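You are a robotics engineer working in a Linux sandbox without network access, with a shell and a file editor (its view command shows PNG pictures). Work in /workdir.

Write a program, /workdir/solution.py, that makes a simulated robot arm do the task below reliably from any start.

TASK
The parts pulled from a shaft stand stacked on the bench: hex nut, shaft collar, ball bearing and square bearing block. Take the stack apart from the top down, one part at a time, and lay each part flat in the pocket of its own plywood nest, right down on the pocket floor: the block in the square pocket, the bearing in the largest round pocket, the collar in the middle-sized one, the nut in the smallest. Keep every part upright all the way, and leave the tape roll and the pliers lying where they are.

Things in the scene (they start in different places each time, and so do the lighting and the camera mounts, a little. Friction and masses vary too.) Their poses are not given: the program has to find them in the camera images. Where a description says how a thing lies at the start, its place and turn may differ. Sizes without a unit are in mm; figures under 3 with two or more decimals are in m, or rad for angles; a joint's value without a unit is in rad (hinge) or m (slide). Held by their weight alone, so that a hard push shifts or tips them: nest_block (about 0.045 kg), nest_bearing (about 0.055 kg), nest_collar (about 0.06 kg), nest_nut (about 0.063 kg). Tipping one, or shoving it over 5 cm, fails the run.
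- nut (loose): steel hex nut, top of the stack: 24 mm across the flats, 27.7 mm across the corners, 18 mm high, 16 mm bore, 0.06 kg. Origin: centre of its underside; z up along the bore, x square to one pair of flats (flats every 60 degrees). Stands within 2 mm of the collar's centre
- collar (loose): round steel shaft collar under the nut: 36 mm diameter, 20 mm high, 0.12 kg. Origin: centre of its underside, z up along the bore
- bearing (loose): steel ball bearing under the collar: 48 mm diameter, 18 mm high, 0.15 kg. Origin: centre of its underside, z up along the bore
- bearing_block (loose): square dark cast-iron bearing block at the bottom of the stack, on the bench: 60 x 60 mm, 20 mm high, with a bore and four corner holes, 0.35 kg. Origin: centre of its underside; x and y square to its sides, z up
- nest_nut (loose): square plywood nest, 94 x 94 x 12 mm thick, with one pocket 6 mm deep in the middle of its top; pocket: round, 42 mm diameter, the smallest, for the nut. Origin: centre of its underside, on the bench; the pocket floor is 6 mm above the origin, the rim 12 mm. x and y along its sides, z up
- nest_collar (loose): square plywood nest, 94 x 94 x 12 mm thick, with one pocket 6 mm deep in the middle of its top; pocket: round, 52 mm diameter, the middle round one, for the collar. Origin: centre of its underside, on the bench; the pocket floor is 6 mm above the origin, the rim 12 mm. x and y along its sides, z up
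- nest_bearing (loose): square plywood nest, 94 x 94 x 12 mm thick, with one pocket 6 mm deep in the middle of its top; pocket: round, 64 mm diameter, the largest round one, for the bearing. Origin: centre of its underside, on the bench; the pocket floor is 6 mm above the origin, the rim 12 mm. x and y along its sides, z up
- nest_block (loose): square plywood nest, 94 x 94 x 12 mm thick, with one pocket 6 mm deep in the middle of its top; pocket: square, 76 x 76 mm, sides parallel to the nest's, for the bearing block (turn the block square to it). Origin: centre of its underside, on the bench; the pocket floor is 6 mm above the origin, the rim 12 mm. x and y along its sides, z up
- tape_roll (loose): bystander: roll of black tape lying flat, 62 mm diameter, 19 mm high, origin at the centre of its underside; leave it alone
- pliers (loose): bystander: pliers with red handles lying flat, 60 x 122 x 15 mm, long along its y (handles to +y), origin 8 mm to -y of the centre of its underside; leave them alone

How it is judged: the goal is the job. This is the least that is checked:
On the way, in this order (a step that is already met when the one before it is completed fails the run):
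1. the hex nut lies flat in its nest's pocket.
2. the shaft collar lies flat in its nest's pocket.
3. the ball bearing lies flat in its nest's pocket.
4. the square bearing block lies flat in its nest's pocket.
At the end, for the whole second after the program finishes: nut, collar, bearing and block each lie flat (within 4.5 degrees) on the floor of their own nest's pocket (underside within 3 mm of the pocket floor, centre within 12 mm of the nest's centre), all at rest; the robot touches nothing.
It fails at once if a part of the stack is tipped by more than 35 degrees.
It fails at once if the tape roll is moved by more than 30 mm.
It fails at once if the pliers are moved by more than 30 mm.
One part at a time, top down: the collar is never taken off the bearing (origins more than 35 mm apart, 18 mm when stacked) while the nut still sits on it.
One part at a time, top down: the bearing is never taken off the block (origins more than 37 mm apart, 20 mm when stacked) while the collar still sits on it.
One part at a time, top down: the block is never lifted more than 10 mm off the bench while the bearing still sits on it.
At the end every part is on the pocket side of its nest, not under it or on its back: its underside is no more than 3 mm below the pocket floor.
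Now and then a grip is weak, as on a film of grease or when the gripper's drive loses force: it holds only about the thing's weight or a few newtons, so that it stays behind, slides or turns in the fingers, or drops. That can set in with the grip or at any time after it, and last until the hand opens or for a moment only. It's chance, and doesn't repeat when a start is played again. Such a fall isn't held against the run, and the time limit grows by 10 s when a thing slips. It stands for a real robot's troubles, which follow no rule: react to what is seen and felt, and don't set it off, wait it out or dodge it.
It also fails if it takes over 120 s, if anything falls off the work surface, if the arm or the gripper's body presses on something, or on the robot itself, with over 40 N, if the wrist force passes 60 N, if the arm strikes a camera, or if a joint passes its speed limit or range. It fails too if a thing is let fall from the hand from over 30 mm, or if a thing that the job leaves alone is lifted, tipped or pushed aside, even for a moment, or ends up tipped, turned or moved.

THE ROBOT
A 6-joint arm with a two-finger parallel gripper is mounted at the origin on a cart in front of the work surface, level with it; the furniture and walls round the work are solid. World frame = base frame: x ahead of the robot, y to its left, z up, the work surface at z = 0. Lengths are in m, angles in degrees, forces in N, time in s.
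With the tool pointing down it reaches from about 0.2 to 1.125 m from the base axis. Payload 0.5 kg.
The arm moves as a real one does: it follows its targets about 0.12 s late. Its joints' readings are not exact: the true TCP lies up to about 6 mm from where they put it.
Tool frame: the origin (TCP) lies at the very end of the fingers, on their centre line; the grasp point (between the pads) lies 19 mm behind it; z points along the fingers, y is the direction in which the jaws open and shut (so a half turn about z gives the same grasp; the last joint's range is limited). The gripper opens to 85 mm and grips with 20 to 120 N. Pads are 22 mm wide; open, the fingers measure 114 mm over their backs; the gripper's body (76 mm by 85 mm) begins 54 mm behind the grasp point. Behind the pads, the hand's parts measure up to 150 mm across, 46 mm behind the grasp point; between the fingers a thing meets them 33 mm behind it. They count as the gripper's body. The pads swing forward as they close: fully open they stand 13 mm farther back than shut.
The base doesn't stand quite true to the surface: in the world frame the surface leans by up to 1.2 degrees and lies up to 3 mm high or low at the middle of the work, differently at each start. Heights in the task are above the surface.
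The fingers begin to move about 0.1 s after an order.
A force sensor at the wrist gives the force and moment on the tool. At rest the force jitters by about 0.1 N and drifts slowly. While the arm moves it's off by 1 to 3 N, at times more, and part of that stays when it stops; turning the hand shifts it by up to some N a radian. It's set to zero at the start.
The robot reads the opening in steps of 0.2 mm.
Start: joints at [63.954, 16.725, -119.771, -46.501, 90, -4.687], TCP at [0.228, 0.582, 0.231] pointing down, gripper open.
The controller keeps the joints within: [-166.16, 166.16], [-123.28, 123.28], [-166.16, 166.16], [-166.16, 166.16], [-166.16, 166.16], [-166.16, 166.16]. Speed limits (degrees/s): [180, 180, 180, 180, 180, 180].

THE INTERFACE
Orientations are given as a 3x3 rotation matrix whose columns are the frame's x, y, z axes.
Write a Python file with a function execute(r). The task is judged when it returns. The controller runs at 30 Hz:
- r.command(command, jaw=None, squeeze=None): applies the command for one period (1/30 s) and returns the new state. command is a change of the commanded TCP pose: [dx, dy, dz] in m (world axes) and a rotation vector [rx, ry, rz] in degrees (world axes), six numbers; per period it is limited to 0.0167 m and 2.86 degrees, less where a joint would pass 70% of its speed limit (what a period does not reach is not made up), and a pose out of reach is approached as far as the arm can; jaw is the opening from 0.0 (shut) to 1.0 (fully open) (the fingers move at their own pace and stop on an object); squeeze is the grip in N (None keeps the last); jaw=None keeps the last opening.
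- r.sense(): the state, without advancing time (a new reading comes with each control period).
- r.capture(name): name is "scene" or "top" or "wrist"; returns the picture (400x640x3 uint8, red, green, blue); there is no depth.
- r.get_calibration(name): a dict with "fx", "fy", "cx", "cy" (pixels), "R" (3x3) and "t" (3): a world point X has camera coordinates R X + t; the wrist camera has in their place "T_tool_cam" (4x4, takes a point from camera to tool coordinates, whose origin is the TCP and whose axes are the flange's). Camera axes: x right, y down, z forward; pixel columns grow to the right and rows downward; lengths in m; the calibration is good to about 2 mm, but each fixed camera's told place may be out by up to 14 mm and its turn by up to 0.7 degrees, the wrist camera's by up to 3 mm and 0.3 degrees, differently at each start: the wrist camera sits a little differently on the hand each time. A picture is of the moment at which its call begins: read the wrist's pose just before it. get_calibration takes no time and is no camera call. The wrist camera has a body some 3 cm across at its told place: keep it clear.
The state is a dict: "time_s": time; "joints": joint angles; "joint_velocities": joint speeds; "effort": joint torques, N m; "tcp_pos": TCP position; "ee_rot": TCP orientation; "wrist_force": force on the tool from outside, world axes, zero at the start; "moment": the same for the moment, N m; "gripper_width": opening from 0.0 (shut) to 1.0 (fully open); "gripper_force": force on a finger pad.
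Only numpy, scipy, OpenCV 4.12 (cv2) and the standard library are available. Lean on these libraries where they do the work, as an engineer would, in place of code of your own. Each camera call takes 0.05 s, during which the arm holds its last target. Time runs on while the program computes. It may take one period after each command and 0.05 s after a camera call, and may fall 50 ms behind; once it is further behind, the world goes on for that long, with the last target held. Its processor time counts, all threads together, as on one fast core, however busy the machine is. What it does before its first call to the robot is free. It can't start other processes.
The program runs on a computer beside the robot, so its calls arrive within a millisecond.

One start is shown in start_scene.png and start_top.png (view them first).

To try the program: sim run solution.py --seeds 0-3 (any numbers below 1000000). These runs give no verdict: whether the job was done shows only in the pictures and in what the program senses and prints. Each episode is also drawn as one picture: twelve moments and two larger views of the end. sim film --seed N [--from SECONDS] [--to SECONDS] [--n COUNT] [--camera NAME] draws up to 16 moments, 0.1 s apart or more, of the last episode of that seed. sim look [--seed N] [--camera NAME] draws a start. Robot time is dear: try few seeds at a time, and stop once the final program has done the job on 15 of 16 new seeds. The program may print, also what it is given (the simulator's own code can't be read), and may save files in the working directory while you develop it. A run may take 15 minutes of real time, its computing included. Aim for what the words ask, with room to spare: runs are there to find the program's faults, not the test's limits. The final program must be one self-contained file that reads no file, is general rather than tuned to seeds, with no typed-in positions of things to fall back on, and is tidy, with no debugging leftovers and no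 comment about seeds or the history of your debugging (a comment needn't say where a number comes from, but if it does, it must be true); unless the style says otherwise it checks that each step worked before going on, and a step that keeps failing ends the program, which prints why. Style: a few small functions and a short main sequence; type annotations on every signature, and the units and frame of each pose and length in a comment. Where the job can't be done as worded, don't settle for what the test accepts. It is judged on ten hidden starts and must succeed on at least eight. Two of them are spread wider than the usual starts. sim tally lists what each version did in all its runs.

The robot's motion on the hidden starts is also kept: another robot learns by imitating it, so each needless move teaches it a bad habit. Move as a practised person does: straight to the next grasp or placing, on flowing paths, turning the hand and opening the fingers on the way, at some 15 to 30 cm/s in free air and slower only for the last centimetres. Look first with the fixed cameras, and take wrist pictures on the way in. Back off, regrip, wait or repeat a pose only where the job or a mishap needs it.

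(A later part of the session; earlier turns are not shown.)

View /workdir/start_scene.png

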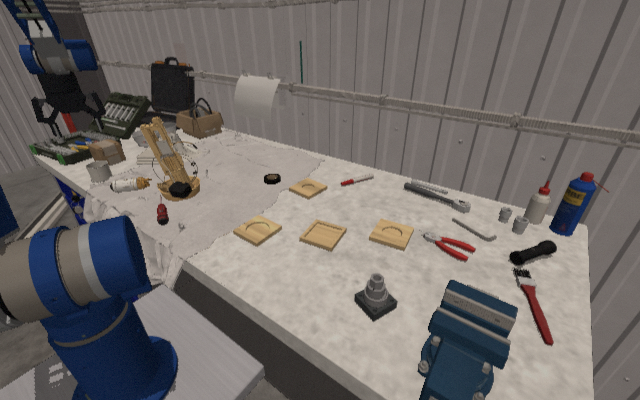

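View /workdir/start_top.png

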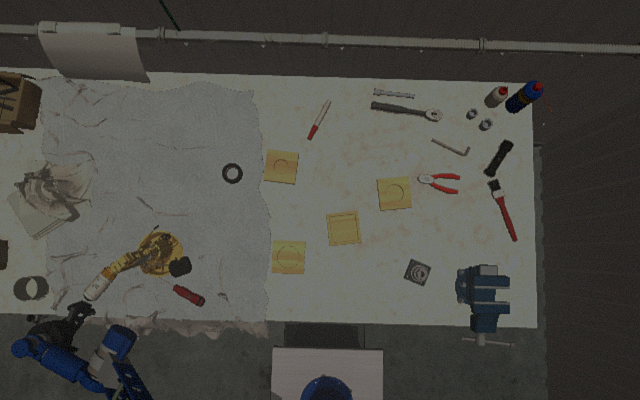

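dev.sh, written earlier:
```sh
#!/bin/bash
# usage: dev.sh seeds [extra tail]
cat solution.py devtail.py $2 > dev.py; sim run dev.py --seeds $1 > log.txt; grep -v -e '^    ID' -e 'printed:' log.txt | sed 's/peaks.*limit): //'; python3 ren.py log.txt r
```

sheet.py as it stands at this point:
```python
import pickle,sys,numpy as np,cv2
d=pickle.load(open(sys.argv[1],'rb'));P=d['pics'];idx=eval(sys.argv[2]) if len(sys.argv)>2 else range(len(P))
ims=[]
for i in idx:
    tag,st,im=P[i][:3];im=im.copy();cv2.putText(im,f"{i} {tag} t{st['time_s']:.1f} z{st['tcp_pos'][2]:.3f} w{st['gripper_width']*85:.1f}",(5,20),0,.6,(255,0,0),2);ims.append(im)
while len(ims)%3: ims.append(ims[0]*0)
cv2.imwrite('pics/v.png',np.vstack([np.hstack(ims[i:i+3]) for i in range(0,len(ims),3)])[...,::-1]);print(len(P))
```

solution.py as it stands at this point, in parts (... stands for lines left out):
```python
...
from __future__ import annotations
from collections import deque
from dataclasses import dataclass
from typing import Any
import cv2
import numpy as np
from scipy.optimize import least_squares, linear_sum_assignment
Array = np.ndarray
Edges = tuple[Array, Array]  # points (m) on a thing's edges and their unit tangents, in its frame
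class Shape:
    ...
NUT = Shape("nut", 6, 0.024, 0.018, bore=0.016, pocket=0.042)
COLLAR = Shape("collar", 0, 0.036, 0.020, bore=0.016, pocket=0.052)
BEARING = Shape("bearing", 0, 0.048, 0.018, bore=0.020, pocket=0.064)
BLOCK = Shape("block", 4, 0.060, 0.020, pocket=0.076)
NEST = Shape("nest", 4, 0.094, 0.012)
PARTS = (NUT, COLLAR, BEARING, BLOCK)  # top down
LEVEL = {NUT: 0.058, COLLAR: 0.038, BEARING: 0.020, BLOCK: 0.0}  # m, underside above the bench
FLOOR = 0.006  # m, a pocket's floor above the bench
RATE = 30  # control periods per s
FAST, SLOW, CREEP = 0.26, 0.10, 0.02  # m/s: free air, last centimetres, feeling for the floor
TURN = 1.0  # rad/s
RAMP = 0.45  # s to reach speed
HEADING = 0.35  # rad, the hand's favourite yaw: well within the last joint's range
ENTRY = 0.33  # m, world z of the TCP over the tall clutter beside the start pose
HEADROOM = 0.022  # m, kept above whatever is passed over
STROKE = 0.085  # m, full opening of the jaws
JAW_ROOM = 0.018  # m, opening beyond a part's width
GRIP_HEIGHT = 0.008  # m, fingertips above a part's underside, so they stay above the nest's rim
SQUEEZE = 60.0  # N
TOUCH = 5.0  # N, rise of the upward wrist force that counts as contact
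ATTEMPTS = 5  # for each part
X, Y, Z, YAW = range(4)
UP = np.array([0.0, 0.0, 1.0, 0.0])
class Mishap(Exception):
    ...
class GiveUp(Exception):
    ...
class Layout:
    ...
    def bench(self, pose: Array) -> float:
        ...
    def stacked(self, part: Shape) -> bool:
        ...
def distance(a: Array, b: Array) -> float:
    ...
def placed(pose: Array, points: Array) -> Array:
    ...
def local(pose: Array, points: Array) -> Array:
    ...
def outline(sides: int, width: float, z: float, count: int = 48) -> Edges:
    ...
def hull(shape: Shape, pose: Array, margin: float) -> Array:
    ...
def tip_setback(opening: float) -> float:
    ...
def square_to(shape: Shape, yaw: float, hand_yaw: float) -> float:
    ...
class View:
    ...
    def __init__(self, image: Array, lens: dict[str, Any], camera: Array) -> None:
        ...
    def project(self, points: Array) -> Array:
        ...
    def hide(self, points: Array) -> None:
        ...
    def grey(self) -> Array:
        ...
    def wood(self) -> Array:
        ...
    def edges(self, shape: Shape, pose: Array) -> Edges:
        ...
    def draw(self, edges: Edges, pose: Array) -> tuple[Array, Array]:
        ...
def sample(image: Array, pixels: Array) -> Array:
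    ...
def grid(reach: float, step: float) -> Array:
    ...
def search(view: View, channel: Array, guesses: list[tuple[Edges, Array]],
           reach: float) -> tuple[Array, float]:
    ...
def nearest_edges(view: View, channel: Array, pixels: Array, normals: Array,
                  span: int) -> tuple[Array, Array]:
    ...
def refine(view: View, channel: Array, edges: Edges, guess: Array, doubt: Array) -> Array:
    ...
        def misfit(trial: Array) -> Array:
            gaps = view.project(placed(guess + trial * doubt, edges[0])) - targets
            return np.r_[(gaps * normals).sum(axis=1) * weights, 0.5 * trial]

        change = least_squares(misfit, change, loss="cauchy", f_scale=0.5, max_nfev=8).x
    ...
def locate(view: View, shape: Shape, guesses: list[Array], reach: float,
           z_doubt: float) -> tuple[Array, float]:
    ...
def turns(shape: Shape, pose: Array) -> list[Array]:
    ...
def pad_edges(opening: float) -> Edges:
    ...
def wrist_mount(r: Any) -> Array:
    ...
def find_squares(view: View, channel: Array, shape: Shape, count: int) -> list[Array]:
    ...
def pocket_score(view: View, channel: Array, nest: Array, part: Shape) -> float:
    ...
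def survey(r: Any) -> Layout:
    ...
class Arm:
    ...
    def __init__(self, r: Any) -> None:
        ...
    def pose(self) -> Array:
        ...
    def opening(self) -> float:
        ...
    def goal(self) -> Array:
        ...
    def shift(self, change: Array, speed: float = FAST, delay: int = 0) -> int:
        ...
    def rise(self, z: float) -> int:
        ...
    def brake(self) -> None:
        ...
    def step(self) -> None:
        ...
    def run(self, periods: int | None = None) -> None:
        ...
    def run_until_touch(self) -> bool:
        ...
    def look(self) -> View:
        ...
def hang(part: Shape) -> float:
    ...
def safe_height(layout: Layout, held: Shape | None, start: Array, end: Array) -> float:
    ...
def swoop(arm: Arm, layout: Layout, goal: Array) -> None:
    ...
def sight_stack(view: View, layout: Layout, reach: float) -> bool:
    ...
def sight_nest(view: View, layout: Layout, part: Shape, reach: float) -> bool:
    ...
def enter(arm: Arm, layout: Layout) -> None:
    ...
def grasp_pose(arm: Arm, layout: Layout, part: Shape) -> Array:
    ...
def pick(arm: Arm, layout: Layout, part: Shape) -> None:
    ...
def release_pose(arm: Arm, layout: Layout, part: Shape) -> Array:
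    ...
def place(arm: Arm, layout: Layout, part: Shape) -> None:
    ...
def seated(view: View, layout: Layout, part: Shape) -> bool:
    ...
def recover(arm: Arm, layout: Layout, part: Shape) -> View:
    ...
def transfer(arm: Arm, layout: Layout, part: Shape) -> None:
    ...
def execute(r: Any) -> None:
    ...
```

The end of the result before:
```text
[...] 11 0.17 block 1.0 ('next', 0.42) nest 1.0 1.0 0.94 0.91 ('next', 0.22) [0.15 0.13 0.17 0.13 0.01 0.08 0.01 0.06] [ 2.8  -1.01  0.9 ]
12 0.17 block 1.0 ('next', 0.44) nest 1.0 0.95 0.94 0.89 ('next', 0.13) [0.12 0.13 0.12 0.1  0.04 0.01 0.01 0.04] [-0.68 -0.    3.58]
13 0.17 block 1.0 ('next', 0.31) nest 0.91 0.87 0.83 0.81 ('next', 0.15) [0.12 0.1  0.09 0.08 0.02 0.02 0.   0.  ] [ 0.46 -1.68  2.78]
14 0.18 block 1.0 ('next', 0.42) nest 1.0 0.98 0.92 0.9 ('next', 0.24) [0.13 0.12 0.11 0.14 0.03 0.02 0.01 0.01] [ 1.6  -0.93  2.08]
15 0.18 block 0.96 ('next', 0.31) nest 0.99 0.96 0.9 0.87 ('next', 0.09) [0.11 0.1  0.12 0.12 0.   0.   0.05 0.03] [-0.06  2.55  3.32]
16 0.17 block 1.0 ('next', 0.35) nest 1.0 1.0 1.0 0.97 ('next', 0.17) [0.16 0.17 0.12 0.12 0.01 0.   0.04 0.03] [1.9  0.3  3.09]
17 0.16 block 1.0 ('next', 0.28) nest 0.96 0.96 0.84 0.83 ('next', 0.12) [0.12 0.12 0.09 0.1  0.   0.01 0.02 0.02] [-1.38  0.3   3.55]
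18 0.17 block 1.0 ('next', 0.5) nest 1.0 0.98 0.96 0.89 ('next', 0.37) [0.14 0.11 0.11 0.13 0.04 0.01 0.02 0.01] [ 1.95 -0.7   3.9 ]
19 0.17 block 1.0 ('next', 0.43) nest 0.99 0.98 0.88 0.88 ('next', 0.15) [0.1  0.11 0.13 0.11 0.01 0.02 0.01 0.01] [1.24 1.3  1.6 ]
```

```bash
cd /workdir; ./dev.sh 0-1
cat > rep.py <<'E'
import pickle,sys,numpy as np,cv2
np.set_printoptions(precision=1,suppress=True,linewidth=200)
mm=lambda p:np.r_[p[:3]*1e3,np.degrees(p[3])]
d=pickle.load(open(f'data/r{sys.argv[1]}.pkl','rb'));L=d['log']
ims=[(255*(p[2]/255)**.8).astype('u1') for p in d['pics']]
for e in d['ev']:
    if e[1]<2: continue
    t=L[min(e[2],len(L))-1][2]['time_s']
    if e[0]=='fit':
        print(f'{t:5.1f} pic{e[1]} fit w{e[7]*1e3:.0f}',mm(e[3]),round(e[4],2))
        for p in e[5]: cv2.circle(ims[e[1]],tuple(p.round().astype(int).tolist()),1,(0,255,0),-1)
    else: print(f'{t:5.1f}',e[0],mm(e[3]),e[4],e[5] if e[0]=='touch' else '')
idx=eval(sys.argv[2]) if len(sys.argv)>2 else range(2,len(ims))
out=[]
for i in idx:
    im=ims[i][:,100:580].copy();cv2.putText(im,f"{i} t{d['pics'][i][1]['time_s']:.1f}",(5,20),0,.6,(255,0,0),2);out.append(im)
while len(out)%4: out.append(out[0]*0)
cv2.imwrite('pics/v.png',np.vstack([np.hstack(out[i:i+4]) for i in range(0,len(out),4)])[...,::-1])
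E
python3 rep.py 1; python3 rep.py 0
```

View /workdir/pics/v.png

```text
seed 0: ran (24.43 s, 0.27 s of it while the program computed)
  {'wrist_N': 17.97, 'joint_speed': 0.16}
    bearing: it does not lie within its pocket
       at t 21.38 [544.1 368.9  18.2   0.9]
    Stopped: the bearing is not to be seen upright near where it was lost.
seed 1: ran (30.76 s, 0.47 s of it while the program computed)
  {'wrist_N': 9.25, 'joint_speed': 0.21}
    nut: it slipped out of the fingers
       at t 5.16 [503.4  92.3  80.9  46.4]
    All four parts lie in their pockets.
seed 0 drawn, picture: /workdir/pics/film_26_0.png
seed 1 drawn, picture: /workdir/pics/film_26_1.png
2 run
  3.1 pic2 fit w60 [506.5  95.3   6.   12.5] 0.9
  3.1 pic2 fit w24 [509.5  95.   64.   15.7] 0.75
  3.9 pic3 fit w60 [505.   94.8   3.9  12.5] 0.8
  3.9 pic3 fit w24 [507.7  92.4  53.6  16.4] 0.66
  4.5 touch [508.4  93.4  63.4  46.4] False None
  5.2 recover [503.4  92.3  80.9  46.4] nut 
  5.6 pic4 fit w24 [500.5  89.9  54.   16.7] 0.72
  6.1 pic5 fit w60 [507.   95.4   3.9  12.4] 0.79
  6.1 pic5 fit w24 [500.6  89.9  53.9  16.8] 0.74
  6.7 touch [499.4  90.3  60.9  46.8] False None
  9.2 pic6 fit w94 [ 532.3 -315.4    3.    -2.9] 0.45
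 10.5 touch [ 532.  -315.4   12.    46.8] False nut
 11.0 pic7 fit w94 [ 532.2 -315.6    0.3   -2.9] 0.44
 11.0 pic7 fit w24 [ 532.9 -314.5    3.2  136. ] 0.64
 13.3 pic8 fit w60 [507.5  95.7   4.3  12.5] 0.86
 13.3 pic8 fit w36 [506.5  90.7  31.5  12.5] 0.53
 14.0 touch [507.2  92.1  39.5  46.9] False None
 15.8 pic9 fit w94 [688.1 -28.6   4.2   1.4] 0.56
 17.2 touch [686.9 -28.9  11.3  46.8] False collar
 17.7 pic10 fit w94 [687.8 -28.6  -0.7   1.6] 0.53
 17.7 pic10 fit w36 [686.4 -32.3  -3.7 136.8] 0.5
 19.2 pic11 fit w60 [505.1  95.2   3.2  12.4] 0.82
 19.2 pic11 fit w48 [506.4  91.8  15.2  12.4] 0.56
 19.8 touch [505.5  92.9  20.6  46.9] False None
 21.7 pic12 fit w94 [539.1 309.7   5.5  -1.6] 0.47
 23.0 touch [538.  309.4  11.   46.8] False bearing
 23.5 pic13 fit w94 [538.9 308.1   4.2  -1.7] 0.41
 23.5 pic13 fit w48 [537.3 309.3   1.8 136.8] 0.46
 24.8 pic14 fit w60 [504.   92.5  -3.1  12.3] 0.87
 25.7 touch [501.3  92.3  -1.4  12.3] False None
 27.5 pic15 fit w94 [659.9 194.4   1.2  -8.3] 0.34
 28.8 touch [660.5 194.3   5.   -8.3] False block
 29.3 pic16 fit w94 [659.6 197.2  -3.1  -7.9] 0.38
 29.3 pic16 fit w60 [664.8 196.1   2.9  81.8] 0.86
  3.5 pic2 fit w60 [637.7  81.1  -4.   33.5] 0.93
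  3.5 pic2 fit w24 [640.   77.8  54.   33.4] 0.34
  4.3 pic3 fit w60 [637.7  80.9  -2.   33.6] 0.86
  4.3 pic3 fit w24 [640.   77.7  56.   30.9] 0.52
  4.9 touch [640.1  78.4  64.9   0.9] False None
  7.4 pic4 fit w94 [ 478.9 -297.    -4.7    8. ] 0.65
  8.4 touch [ 479.  -297.2    9.5    0.9] True nut
  8.8 pic5 fit w94 [ 478.9 -297.    -4.6    8.1] 0.59
  8.8 pic5 fit w24 [ 479.9 -297.8    1.5   91.3] 0.52
 11.2 pic6 fit w60 [637.9  80.9  -1.7  33.8] 0.89
 11.2 pic6 fit w36 [638.6  78.3  33.1  33.8] 0.51
 11.8 touch [638.7  80.4  40.    1. ] False None
 13.7 pic7 fit w94 [ 484.2 -107.2   -2.6  -16.9] 0.6
 15.0 touch [ 482.5 -107.4    8.2    0.9] True collar
 15.5 pic8 fit w94 [481.9 -99.   -2.6 -18.8] 0.49
 15.5 pic8 fit w36 [ 480.3 -103.8    0.8   90.9] 0.47
 17.0 pic9 fit w60 [637.9  80.9  -1.3  33.7] 0.93
 17.0 pic9 fit w48 [638.1  80.3  16.8  33.7] 0.66
 17.7 touch [635.9  80.   21.    0.9] False None
 19.9 pic10 fit w94 [547.8 370.9   1.2 -11.1] 0.44
 20.9 touch [547.2 370.6  11.    0.9] True bearing
 21.4 pic11 fit w94 [544.1 370.4   2.3 -11.3] 0.49
 21.4 pic11 fit w48 [542.7 368.    8.3  90.9] 0.31
 21.4 recover [544.1 368.9  18.2   0.9] bearing 
 22.0 pic12 fit w48 [558.2 400.9   2.4  -0. ] 0.24
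 23.0 pic13 fit w48 [640.7 286.8  32.5  -0. ] 0.36
```

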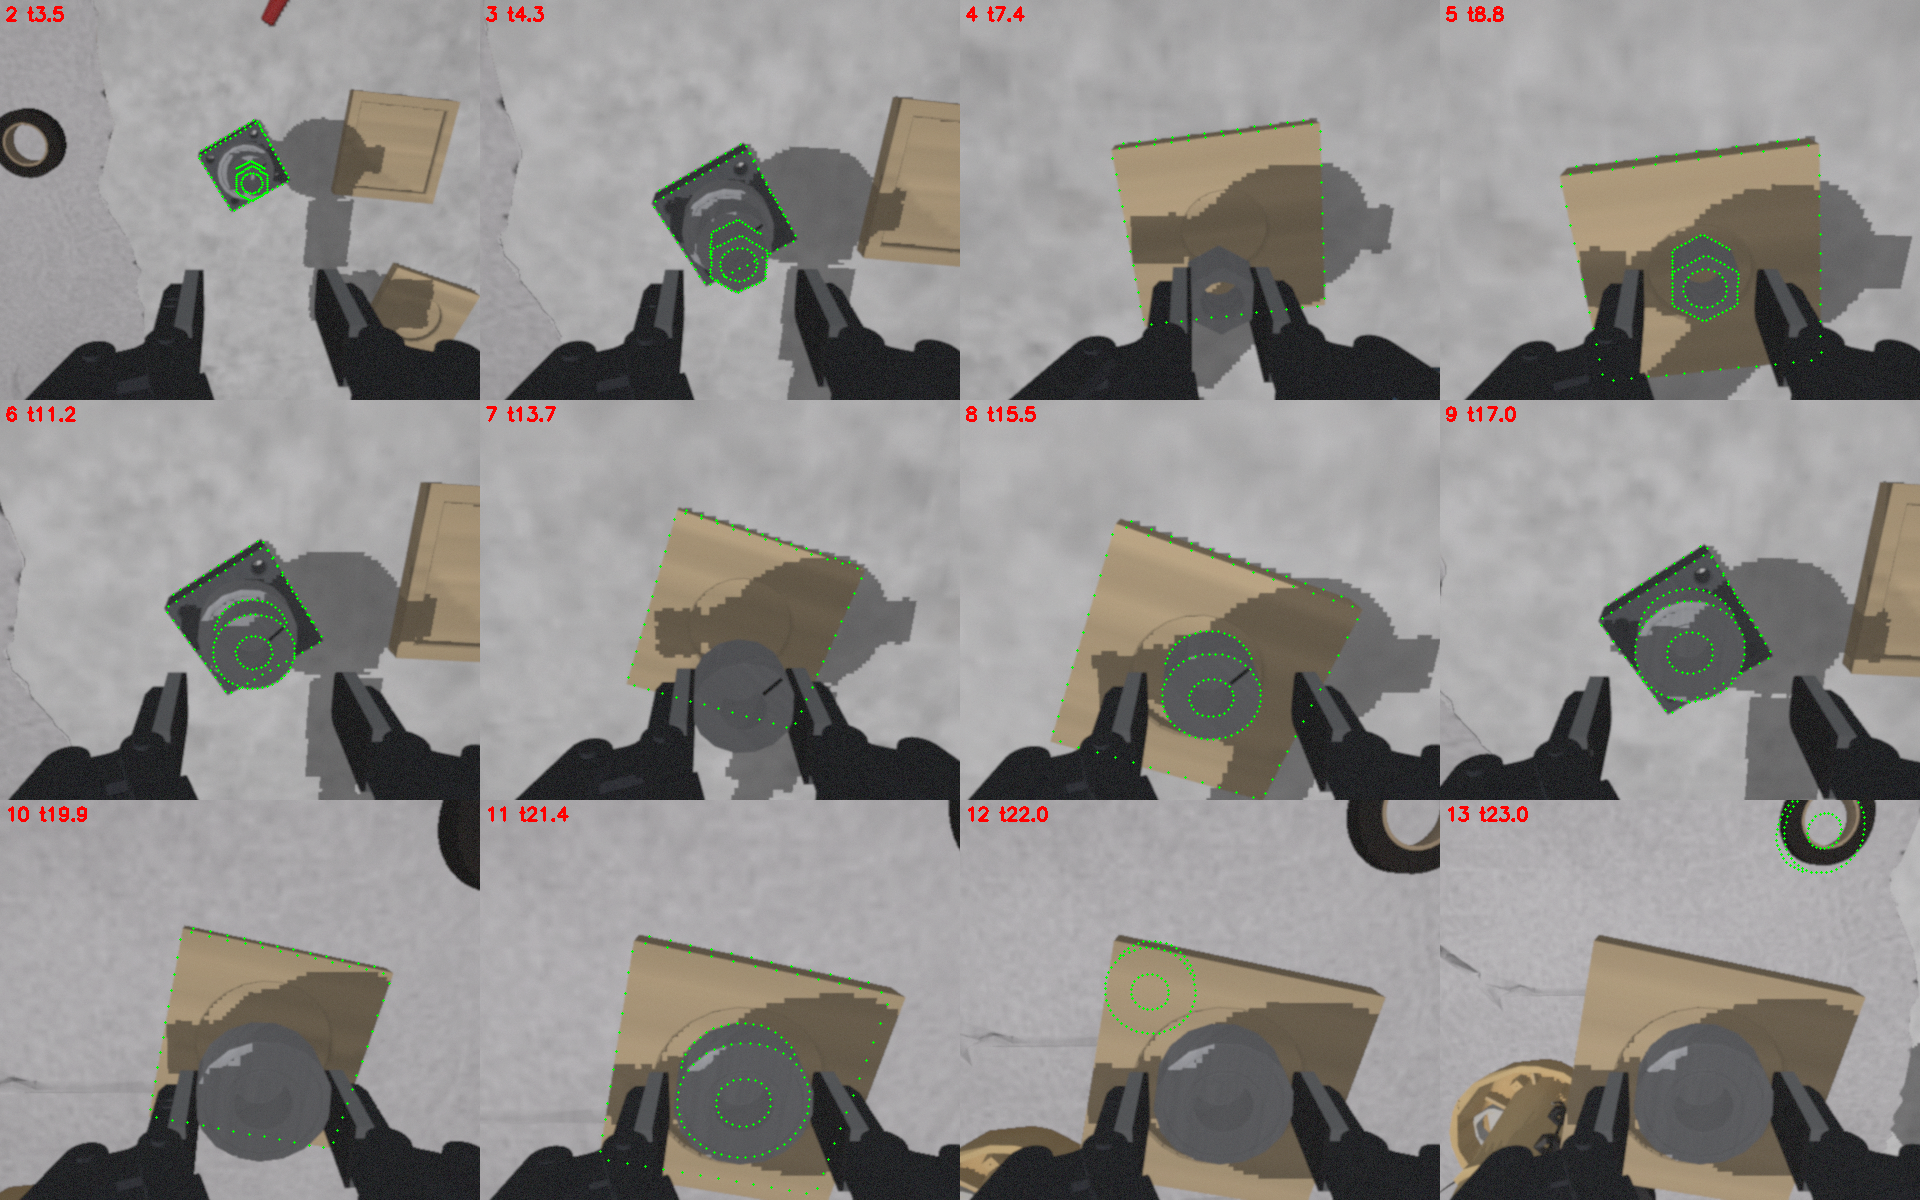

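```bash
cd /workdir; cat > lg.py <<'E'
import pickle,sys,numpy as np
np.set_printoptions(precision=1,suppress=True,linewidth=200)
d=pickle.load(open(f'data/r{sys.argv[1]}.pkl','rb'))
for a,b in zip(sys.argv[2::2],sys.argv[3::2]):
  for c,k,st in d['log']:
    if float(a)<=st['time_s']<=float(b): print(f"{st['time_s']:.2f}",c[:3]*1e3,st['tcp_pos']*1e3,st['wrist_force'],f"jaw {k['jaw']*85:.0f} w {st['gripper_width']*85:.1f} gf {st['gripper_force']:.1f}")
  print()
E
python3 lg.py 0 4.7 5.5 7.9 8.9 20.6 21.4;python3 lg.py 1 4.4 5.5
python3 - <<'E'
s=open('/workdir/solution.py').read()
s=s.replace('''            gaps = view.project(placed(guess + trial * doubt, edges[0])) - targets
            return np.r_[(gaps * normals).sum(axis=1) * weights, 0.5 * trial]

        change = least_squares(misfit, change, loss="cauchy", f_scale=0.5, max_nfev=8).x''','''            drawn = view.project(placed(guess + trial * doubt, edges[0]))
            gaps = ((drawn - targets) * normals).sum(axis=1) / 0.5  # in half pixels
            return np.r_[weights * np.sign(gaps) * np.sqrt(np.log1p(gaps ** 2)), trial]

        change = least_squares(misfit, change, max_nfev=8).x''')
open('/workdir/solution.py','w').write(s)
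E
cat > touchtail.py <<'E'
def _execute(r):
    layout, arm = survey(r), Arm(r); print('mount',(arm.mount-r.get_calibration('wrist')['T_tool_cam'])[:3,3]*1e3)
    enter(arm, layout)
    def feel(p):
        arm.jaw=0.0
        arm.shift(p+0.008*UP-arm.goal(),SLOW);arm.run(len(arm.plan)+8)
        f0=np.median(arm.forces)
        for i in range(90):
            arm.plan=np.array([-0.0002*UP]);arm.step()
            if arm.forces[-1]-f0>1.5:break
        print('  vision z %.1f touch z %.1f diff %.1f'%(p[2]*1e3,arm.pose()[2]*1e3,(arm.pose()[2]-p[2])*1e3))
        arm.shift(0.02*UP);arm.run()
    swoop(arm,layout,grasp_pose(arm,layout,NUT)+0.02*UP);sight_stack(arm.look(),layout,.008);arm.run()
    n=layout.parts[NUT];feel(np.r_[n[:2],n[2]+.018,arm.goal()[3]])
    arm.jaw=.04;n=layout.nests[BLOCK]
    swoop(arm,layout,np.r_[n[:2],n[2]+.03,arm.goal()[3]]);sight_nest(arm.look(),layout,BLOCK,.02);arm.run()
    n=layout.nests[BLOCK];feel(np.r_[n[:2],n[2]+.006,arm.goal()[3]])
E
./dev.sh 2-4 touchtail.py
```

```text
4.72 [ 0.   0.  -1.1] [640.7  78.5  72.7] [ 0.9 -0.7 -0.1] jaw 42 w 42.0 gf 0.0
4.76 [ 0.   0.  -0.7] [640.4  78.4  70.4] [ 0.4 -1.2 -0.1] jaw 42 w 42.0 gf 0.0
4.79 [ 0.   0.  -0.4] [640.3  78.4  68.4] [ 0.5 -0.9 -0.6] jaw 42 w 42.0 gf 0.0
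4.83 [ 0.   0.  -0.1] [640.1  78.4  66.9] [ 0.8 -0.7 -0.8] jaw 42 w 42.0 gf 0.0
4.86 [ 0.  0. -0.] [640.1  78.4  65.9] [ 0.9 -1.  -0.4] jaw 42 w 42.0 gf 0.0
4.89 [0. 0. 0.] [640.1  78.4  65.3] [ 0.7 -0.7 -0.2] jaw 42 w 42.0 gf 0.0
4.92 [0. 0. 0.] [640.1  78.4  64.9] [ 0.7 -0.6 -0.1] jaw 42 w 42.0 gf 0.0
4.96 [0. 0. 0.] [640.2  78.4  64.9] [ 0.7 -0.6 -0.1] jaw 0 w 42.0 gf 0.0
4.99 [0. 0. 0.] [640.3  78.4  64.9] [ 0.8 -0.7 -0. ] jaw 0 w 42.0 gf 0.0
5.03 [0. 0. 0.] [640.3  78.4  64.9] [ 0.7 -0.6 -0.1] jaw 0 w 42.0 gf 0.0
5.06 [0. 0. 0.] [640.3  78.4  64.9] [ 0.6 -0.6 -0.2] jaw 0 w 38.4 gf 0.0
5.09 [0. 0. 0.] [640.3  78.4  64.9] [ 0.7 -0.6 -0.1] jaw 0 w 33.8 gf 0.0
5.12 [0. 0. 0.] [640.3  78.4  64.9] [ 0.5 -0.6 -0.2] jaw 0 w 28.8 gf 0.0
5.16 [0. 0. 0.] [640.4  78.4  65. ] [ 0.7 -4.8 -0.4] jaw 0 w 23.8 gf 1.0
5.19 [0. 0. 0.] [640.8  78.4  65.3] [ 1.9 -0.6  1. ] jaw 0 w 21.9 gf 60.2
5.22 [0. 0. 0.] [640.7  78.4  65.3] [ 0.6 -0.9  1.2] jaw 0 w 21.9 gf 60.5
5.26 [0.  0.  0.1] [640.8  78.4  65.3] [ 1.  -0.7  1.8] jaw 0 w 21.9 gf 60.6
5.29 [0. 0. 1.] [640.8  78.4  65.3] [ 0.7 -0.7  2.1] jaw 0 w 21.9 gf 60.6
5.33 [0.  0.  2.5] [640.8  78.4  65.3] [ 0.9 -0.7  1.9] jaw 0 w 21.9 gf 60.6
5.36 [0.  0.  4.1] [640.8  78.4  65.3] [ 0.8 -0.6  2. ] jaw 0 w 21.9 gf 60.6
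5.39 [0.  0.  5.4] [640.6  78.4  65.3] [ 2.  -0.3  2.3] jaw 0 w 21.9 gf 60.7
5.42 [-0.  -0.   4.1] [639.1  78.3  65.4] [-0.1 -0.5 -2.3] jaw 0 w 21.9 gf 60.3
5.46 [-0.1 -0.2  2.4] [637.9  78.3  66.9] [ 0.2 -0.9 -1.7] jaw 0 w 21.9 gf 60.3
5.49 [-0.3 -0.6  0.9] [637.4  78.3  69.8] [ 0.1 -1.1 -0.8] jaw 0 w 21.9 gf 60.3

7.91 [ 0.   0.  -0.8] [ 478.3 -296.3   19.7] [ 0.5  0.3 -0.3] jaw 0 w 21.9 gf 60.3
7.94 [ 0.   0.  -0.7] [ 478.3 -296.3   18.2] [ 0.5 -0.3 -0.5] jaw 0 w 21.9 gf 60.3
7.97 [ 0.   0.  -0.7] [ 478.3 -296.4   17.1] [ 0.3 -0.8 -0.9] jaw 0 w 21.9 gf 60.3
8.01 [ 0.   0.  -0.7] [ 478.3 -296.4   16.3] [ 0.4 -0.9 -0.8] jaw 0 w 21.9 gf 60.3
8.04 [ 0.   0.  -0.7] [ 478.4 -296.5   15.6] [ 0.5 -0.5 -0.8] jaw 0 w 21.9 gf 60.3
8.07 [ 0.   0.  -0.7] [ 478.5 -296.6   15. ] [ 0.8 -0.2 -0.7] jaw 0 w 21.9 gf 60.3
8.11 [ 0.   0.  -0.7] [ 478.5 -296.7   14.5] [ 0.7 -0.6 -0.4] jaw 0 w 21.9 gf 60.3
8.14 [ 0.   0.  -0.7] [ 478.6 -296.8   13.9] [ 0.4 -0.8 -0.5] jaw 0 w 21.9 gf 60.3
8.18 [ 0.   0.  -0.7] [ 478.7 -296.8   13.4] [ 0.4 -0.3 -0.5] jaw 0 w 21.9 gf 60.3
8.21 [ 0.   0.  -0.7] [ 478.7 -296.9   12.9] [ 0.2 -0.4 -0.3] jaw 0 w 21.9 gf 60.3
8.24 [ 0.   0.  -0.7] [ 478.7 -296.9   12.3] [ 0.7 -0.6 -0.3] jaw 0 w 21.9 gf 60.3
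8.28 [ 0.   0.  -0.7] [ 478.7 -297.    11.7] [ 0.8 -0.6 -0.6] jaw 0 w 21.9 gf 60.3
8.31 [ 0.   0.  -0.7] [ 478.7 -297.    11.1] [ 0.5 -0.8 -0.5] jaw 0 w 21.9 gf 60.3
8.34 [ 0.   0.  -0.7] [ 478.7 -297.    10.4] [ 0.4 -0.9  0.1] jaw 0 w 21.9 gf 60.3
8.38 [ 0.   0.  -0.7] [ 478.7 -297.     9.8] [ 0.5 -1.1 -0.6] jaw 0 w 21.9 gf 60.3
8.41 [ 0.   0.  -0.7] [ 479.  -297.2    9.5] [-0.9  0.1  6.7] jaw 0 w 21.9 gf 61.0
8.44 [0.  0.  1.3] [ 479.5 -297.6    9.5] [-1.5  0.4  9.2] jaw 42 w 21.9 gf 61.4
8.47 [0.  0.  1.3] [ 479.8 -297.8    9.5] [-1.1  0.4  9.5] jaw 42 w 21.9 gf 61.5
8.51 [0. 0. 0.] [ 479.9 -297.9    9.5] [-0.8  0.6  7.7] jaw 42 w 21.9 gf 61.3
8.54 [0. 0. 0.] [ 479.7 -297.8    9.2] [ 0.6 -0.6 -1. ] jaw 42 w 25.5 gf 0.0
8.57 [0. 0. 0.] [ 479.9 -297.9    9.4] [ 1.2 -0.9  0.2] jaw 42 w 30.3 gf 0.0
8.61 [0.  0.  0.1] [ 479.6 -297.7    9.3] [ 0.1 -1.  -0.3] jaw 42 w 35.2 gf 0.0
8.64 [0.  0.  0.7] [ 479.5 -297.6    9.1] [ 0.9 -1.3 -0.2] jaw 42 w 40.2 gf 0.0
8.68 [0.  0.  1.9] [ 479.3 -297.4    8.9] [ 0.6 -0.7 -0.2] jaw 42 w 41.9 gf 0.0
8.71 [0.  0.  3.3] [ 479.  -297.3    8.7] [ 0.7 -1.3  0.7] jaw 42 w 42.0 gf 0.0
8.74 [0.  0.  4.8] [ 478.5 -296.8    8.3] [ 1.4 -0.6 -0.7] jaw 42 w 42.0 gf 0.0
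8.78 [0.  0.  6.1] [ 477.9 -296.4    8.9] [ 1.7 -0.7 -1.5] jaw 42 w 42.0 gf 0.0
8.81 [0.  0.  6.1] [ 477.6 -296.2   11.1] [ 0.8 -0.5 -2.1] jaw 42 w 42.0 gf 0.0
8.84 [0.  0.  4.8] [ 477.6 -296.2   14.8] [ 0.1 -0.4 -1.8] jaw 42 w 42.0 gf 0.0

20.61 [ 0.   0.  -0.7] [546.9 371.2  16.6] [ 1.1 -0.5 -1.5] jaw 0 w 45.6 gf 61.7
20.64 [ 0.   0.  -0.7] [547.  371.1  16. ] [ 0.9 -0.9 -1.6] jaw 0 w 45.6 gf 61.7
20.68 [ 0.   0.  -0.7] [547.  371.   15.4] [ 1.  -0.5 -1.7] jaw 0 w 45.6 gf 61.7
20.71 [ 0.   0.  -0.7] [547.  370.9  14.8] [ 0.9 -0.6 -1.9] jaw 0 w 45.6 gf 61.7
20.74 [ 0.   0.  -0.7] [547.  370.8  14.1] [ 0.3 -0.6 -1.9] jaw 0 w 45.6 gf 61.7
20.77 [ 0.   0.  -0.7] [547.  370.7  13.5] [ 0.3 -1.  -1.1] jaw 0 w 45.6 gf 61.8
20.81 [ 0.   0.  -0.7] [547.1 370.7  12.9] [ 0.4 -1.  -0.9] jaw 0 w 45.6 gf 61.9
20.84 [ 0.   0.  -0.7] [547.1 370.7  12.2] [ 0.8 -0.8 -0.8] jaw 0 w 45.6 gf 61.9
20.88 [ 0.   0.  -0.7] [547.1 370.6  11.6] [ 1.  -1.2 -0.8] jaw 0 w 45.6 gf 62.0
20.91 [ 0.   0.  -0.6] [547.2 370.6  11. ] [-1.9 -2.9  6.7] jaw 0 w 45.6 gf 63.6
20.94 [0.  0.  1.1] [547.6 370.9  11. ] [-1.3 -2.1  6.7] jaw 66 w 45.6 gf 63.2
20.98 [0.  0.  1.1] [547.7 370.9  11. ] [-1.4 -2.   7.4] jaw 66 w 45.6 gf 63.3
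21.01 [0. 0. 0.] [547.8 370.9  11. ] [-1.2 -1.7  6.7] jaw 66 w 45.6 gf 63.2
21.04 [0. 0. 0.] [547.4 370.8  10.6] [ 0.4 -0.6 -3.3] jaw 66 w 48.9 gf 13.3
21.07 [0. 0. 0.] [547.4 370.8  10.7] [ 1.2 -0.5 -0.9] jaw 66 w 52.3 gf 56.7
21.11 [0.  0.  0.1] [547.3 370.7  10.6] [ 0.9 -0.8 -1.9] jaw 66 w 52.7 gf 55.8
21.14 [0.  0.  0.6] [547.3 370.7  10.6] [ 0.7 -0.3 -1.7] jaw 66 w 52.7 gf 55.6
21.18 [0.  0.  1.7] [547.2 370.6  10.5] [ 0.8 -0.8 -1.5] jaw 66 w 52.7 gf 55.6
21.21 [0. 0. 3.] [546.9 370.5  10.3] [ 0.7 -0.8 -1.7] jaw 66 w 52.7 gf 55.6
21.24 [0.  0.  4.5] [546.5 370.2  10. ] [ 1.5 -0.5 -1.1] jaw 66 w 52.7 gf 55.7
21.27 [0.  0.  5.8] [545.8 369.8   9.8] [ 1.  -0.1 -2.6] jaw 66 w 52.8 gf 56.2
21.31 [0.  0.  6.7] [545.  369.4  10.9] [ 0.4 -0.3 -4.2] jaw 66 w 52.8 gf 55.9
21.34 [0.  0.  5.8] [544.3 369.   13.7] [ 0.6 -1.  -3.6] jaw 66 w 53.0 gf 55.9
21.38 [0.  0.  4.5] [544.1 368.9  18.2] [-0.3 -0.5 -3.4] jaw 66 w 53.0 gf 55.9

4.42 [ 0.  0. -0.] [508.4  93.4  64.4] [-0.2 -0.5  0.1] jaw 42 w 42.0 gf 0.0
4.46 [0. 0. 0.] [508.4  93.4  63.7] [-0.3 -0.1 -0.1] jaw 42 w 42.0 gf 0.0
4.49 [0. 0. 0.] [508.4  93.4  63.4] [-0.2  0.1 -0. ] jaw 42 w 42.0 gf 0.0
4.53 [0. 0. 0.] [508.4  93.3  63.2] [ 0.2 -0.  -0. ] jaw 0 w 42.0 gf 0.0
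4.56 [0. 0. 0.] [508.5  93.3  63.2] [-0.1 -0.1 -0. ] jaw 0 w 42.0 gf 0.0
4.59 [0. 0. 0.] [508.5  93.3  63.2] [-0.2 -0.2 -0.1] jaw 0 w 42.0 gf 0.0
4.62 [0. 0. 0.] [508.5  93.3  63.2] [-0.  -0.2 -0. ] jaw 0 w 38.4 gf 0.0
4.66 [0. 0. 0.] [508.5  93.3  63.2] [-0.1 -0.2 -0.1] jaw 0 w 33.8 gf 0.0
4.69 [0. 0. 0.] [508.5  93.3  63.2] [-0.1 -0.3 -0.1] jaw 0 w 28.8 gf 0.0
4.72 [0. 0. 0.] [508.4  93.3  63.2] [-0.5  1.9 -0. ] jaw 0 w 23.8 gf 1.7
4.76 [0. 0. 0.] [508.9  93.3  63.5] [ 0.5 -0.1  3.1] jaw 0 w 21.9 gf 60.2
4.79 [0. 0. 0.] [508.8  93.3  63.5] [-0.6  0.   2. ] jaw 0 w 21.9 gf 60.0
4.83 [0.  0.  0.1] [508.8  93.3  63.5] [0.2 0.1 1.7] jaw 0 w 21.9 gf 60.1
4.86 [0. 0. 1.] [508.8  93.3  63.5] [0.  0.  2.3] jaw 0 w 21.9 gf 60.2
4.89 [0.  0.  2.5] [508.8  93.3  63.5] [0.1 0.  2.3] jaw 0 w 21.9 gf 60.2
4.92 [0.  0.  4.4] [508.8  93.3  63.5] [ 0.1 -0.   2.6] jaw 0 w 21.9 gf 60.2
4.96 [0.  0.  6.2] [508.5  93.2  63.5] [ 1.4 -0.4  1.6] jaw 0 w 21.9 gf 60.1
4.99 [0.  0.  6.2] [506.6  93.1  63.8] [-1.7 -0.4 -1.9] jaw 0 w 23.3 gf 20.6
5.03 [ 0.  -0.   4.4] [505.3  93.   66. ] [ 0.2 -0.6 -1.7] jaw 0 w 23.6 gf 6.6
5.06 [ 0.  -0.3  2.5] [504.3  92.9  69.6] [-1.9  0.1 -1.4] jaw 0 w 23.6 gf 6.2
5.09 [ 0.1 -0.7  0.9] [503.8  92.9  73.8] [-0.3  0.2  0.2] jaw 0 w 23.8 gf 4.5
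5.12 [ 0.1 -1.3  0. ] [503.4  92.7  77.7] [-0.2 -0.4  0.6] jaw 0 w 23.8 gf 1.6
5.16 [ 0.2 -2.1 -0.2] [503.4  92.3  80.9] [-0.3 -0.6  1. ] jaw 0 w 19.8 gf 0.0
5.19 [ 0.1 -2.4 -0.1] [503.5  91.6  83.2] [-0.3  0.2  1.2] jaw 85 w 14.4 gf 0.0
5.22 [-0.4 -1.   0.3] [503.9  90.4  84.9] [-0.1  1.   0.4] jaw 85 w 9.1 gf 0.0
5.26 [-1.3  1.1  1. ] [504.5  88.9  86. ] [-0.1  0.6 -1. ] jaw 85 w 3.8 gf 0.0
5.29 [-2.1  3.1  1.7] [504.7  87.6  86.9] [-0.3 -1.  -0.4] jaw 85 w 7.3 gf 0.0
5.33 [-1.4  1.9  1.1] [504.8  87.1  88. ] [-0.6 -1.  -0.2] jaw 85 w 12.0 gf 0.0
5.36 [-0.6  0.7  0.4] [504.9  87.2  89.4] [-0.3 -0.7 -0.2] jaw 85 w 17.0 gf 0.0
5.39 [-0.1  0.1  0.1] [505.2  87.4  91.1] [-0.7 -0.3 -0.7] jaw 85 w 21.9 gf 0.0
5.42 [0. 0. 0.] [505.3  87.9  92.7] [-0.3 -0.3 -0.5] jaw 85 w 26.9 gf 0.0
5.46 [0. 0. 0.] [505.5  88.5  93.9] [-0.2 -0.1  0.2] jaw 85 w 31.9 gf 0.0
5.49 [0. 0. 0.] [505.5  88.9  94.8] [-0.1 -0.   0.1] jaw 85 w 36.9 gf 0.0

seed 2: ran (11.53 s, 0.18 s of it while the program computed)
  {'wrist_N': 5.86, 'joint_speed': 0.27}
    mount [ 2.6 -0.6  1.3]
      vision z 72.1 touch z 77.0 diff 4.9
      vision z 0.2 touch z 1.9 diff 1.6
seed 3: ran (11.78 s, 0.2 s of it while the program computed)
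  {'wrist_N': 10.64, 'joint_speed': 0.29}
    mount [ 0.2 -0.3  3. ]
      vision z 64.4 touch z 67.3 diff 2.9
      vision z -8.8 touch z 1.7 diff 10.5
seed 4: ran (11.73 s, 0.22 s of it while the program computed)
  {'wrist_N': 3.93, 'joint_speed': 0.27}
    mount [-0.1 -0.2 -0.9]
      vision z 72.3 touch z 75.9 diff 3.6
      vision z 5.4 touch z 6.3 diff 0.9
seed 2 drawn, picture: /workdir/pics/film_29_2.png
seed 3 drawn, picture: /workdir/pics/film_29_3.png
seed 4 drawn, picture: /workdir/pics/film_29_4.png
3 run
```

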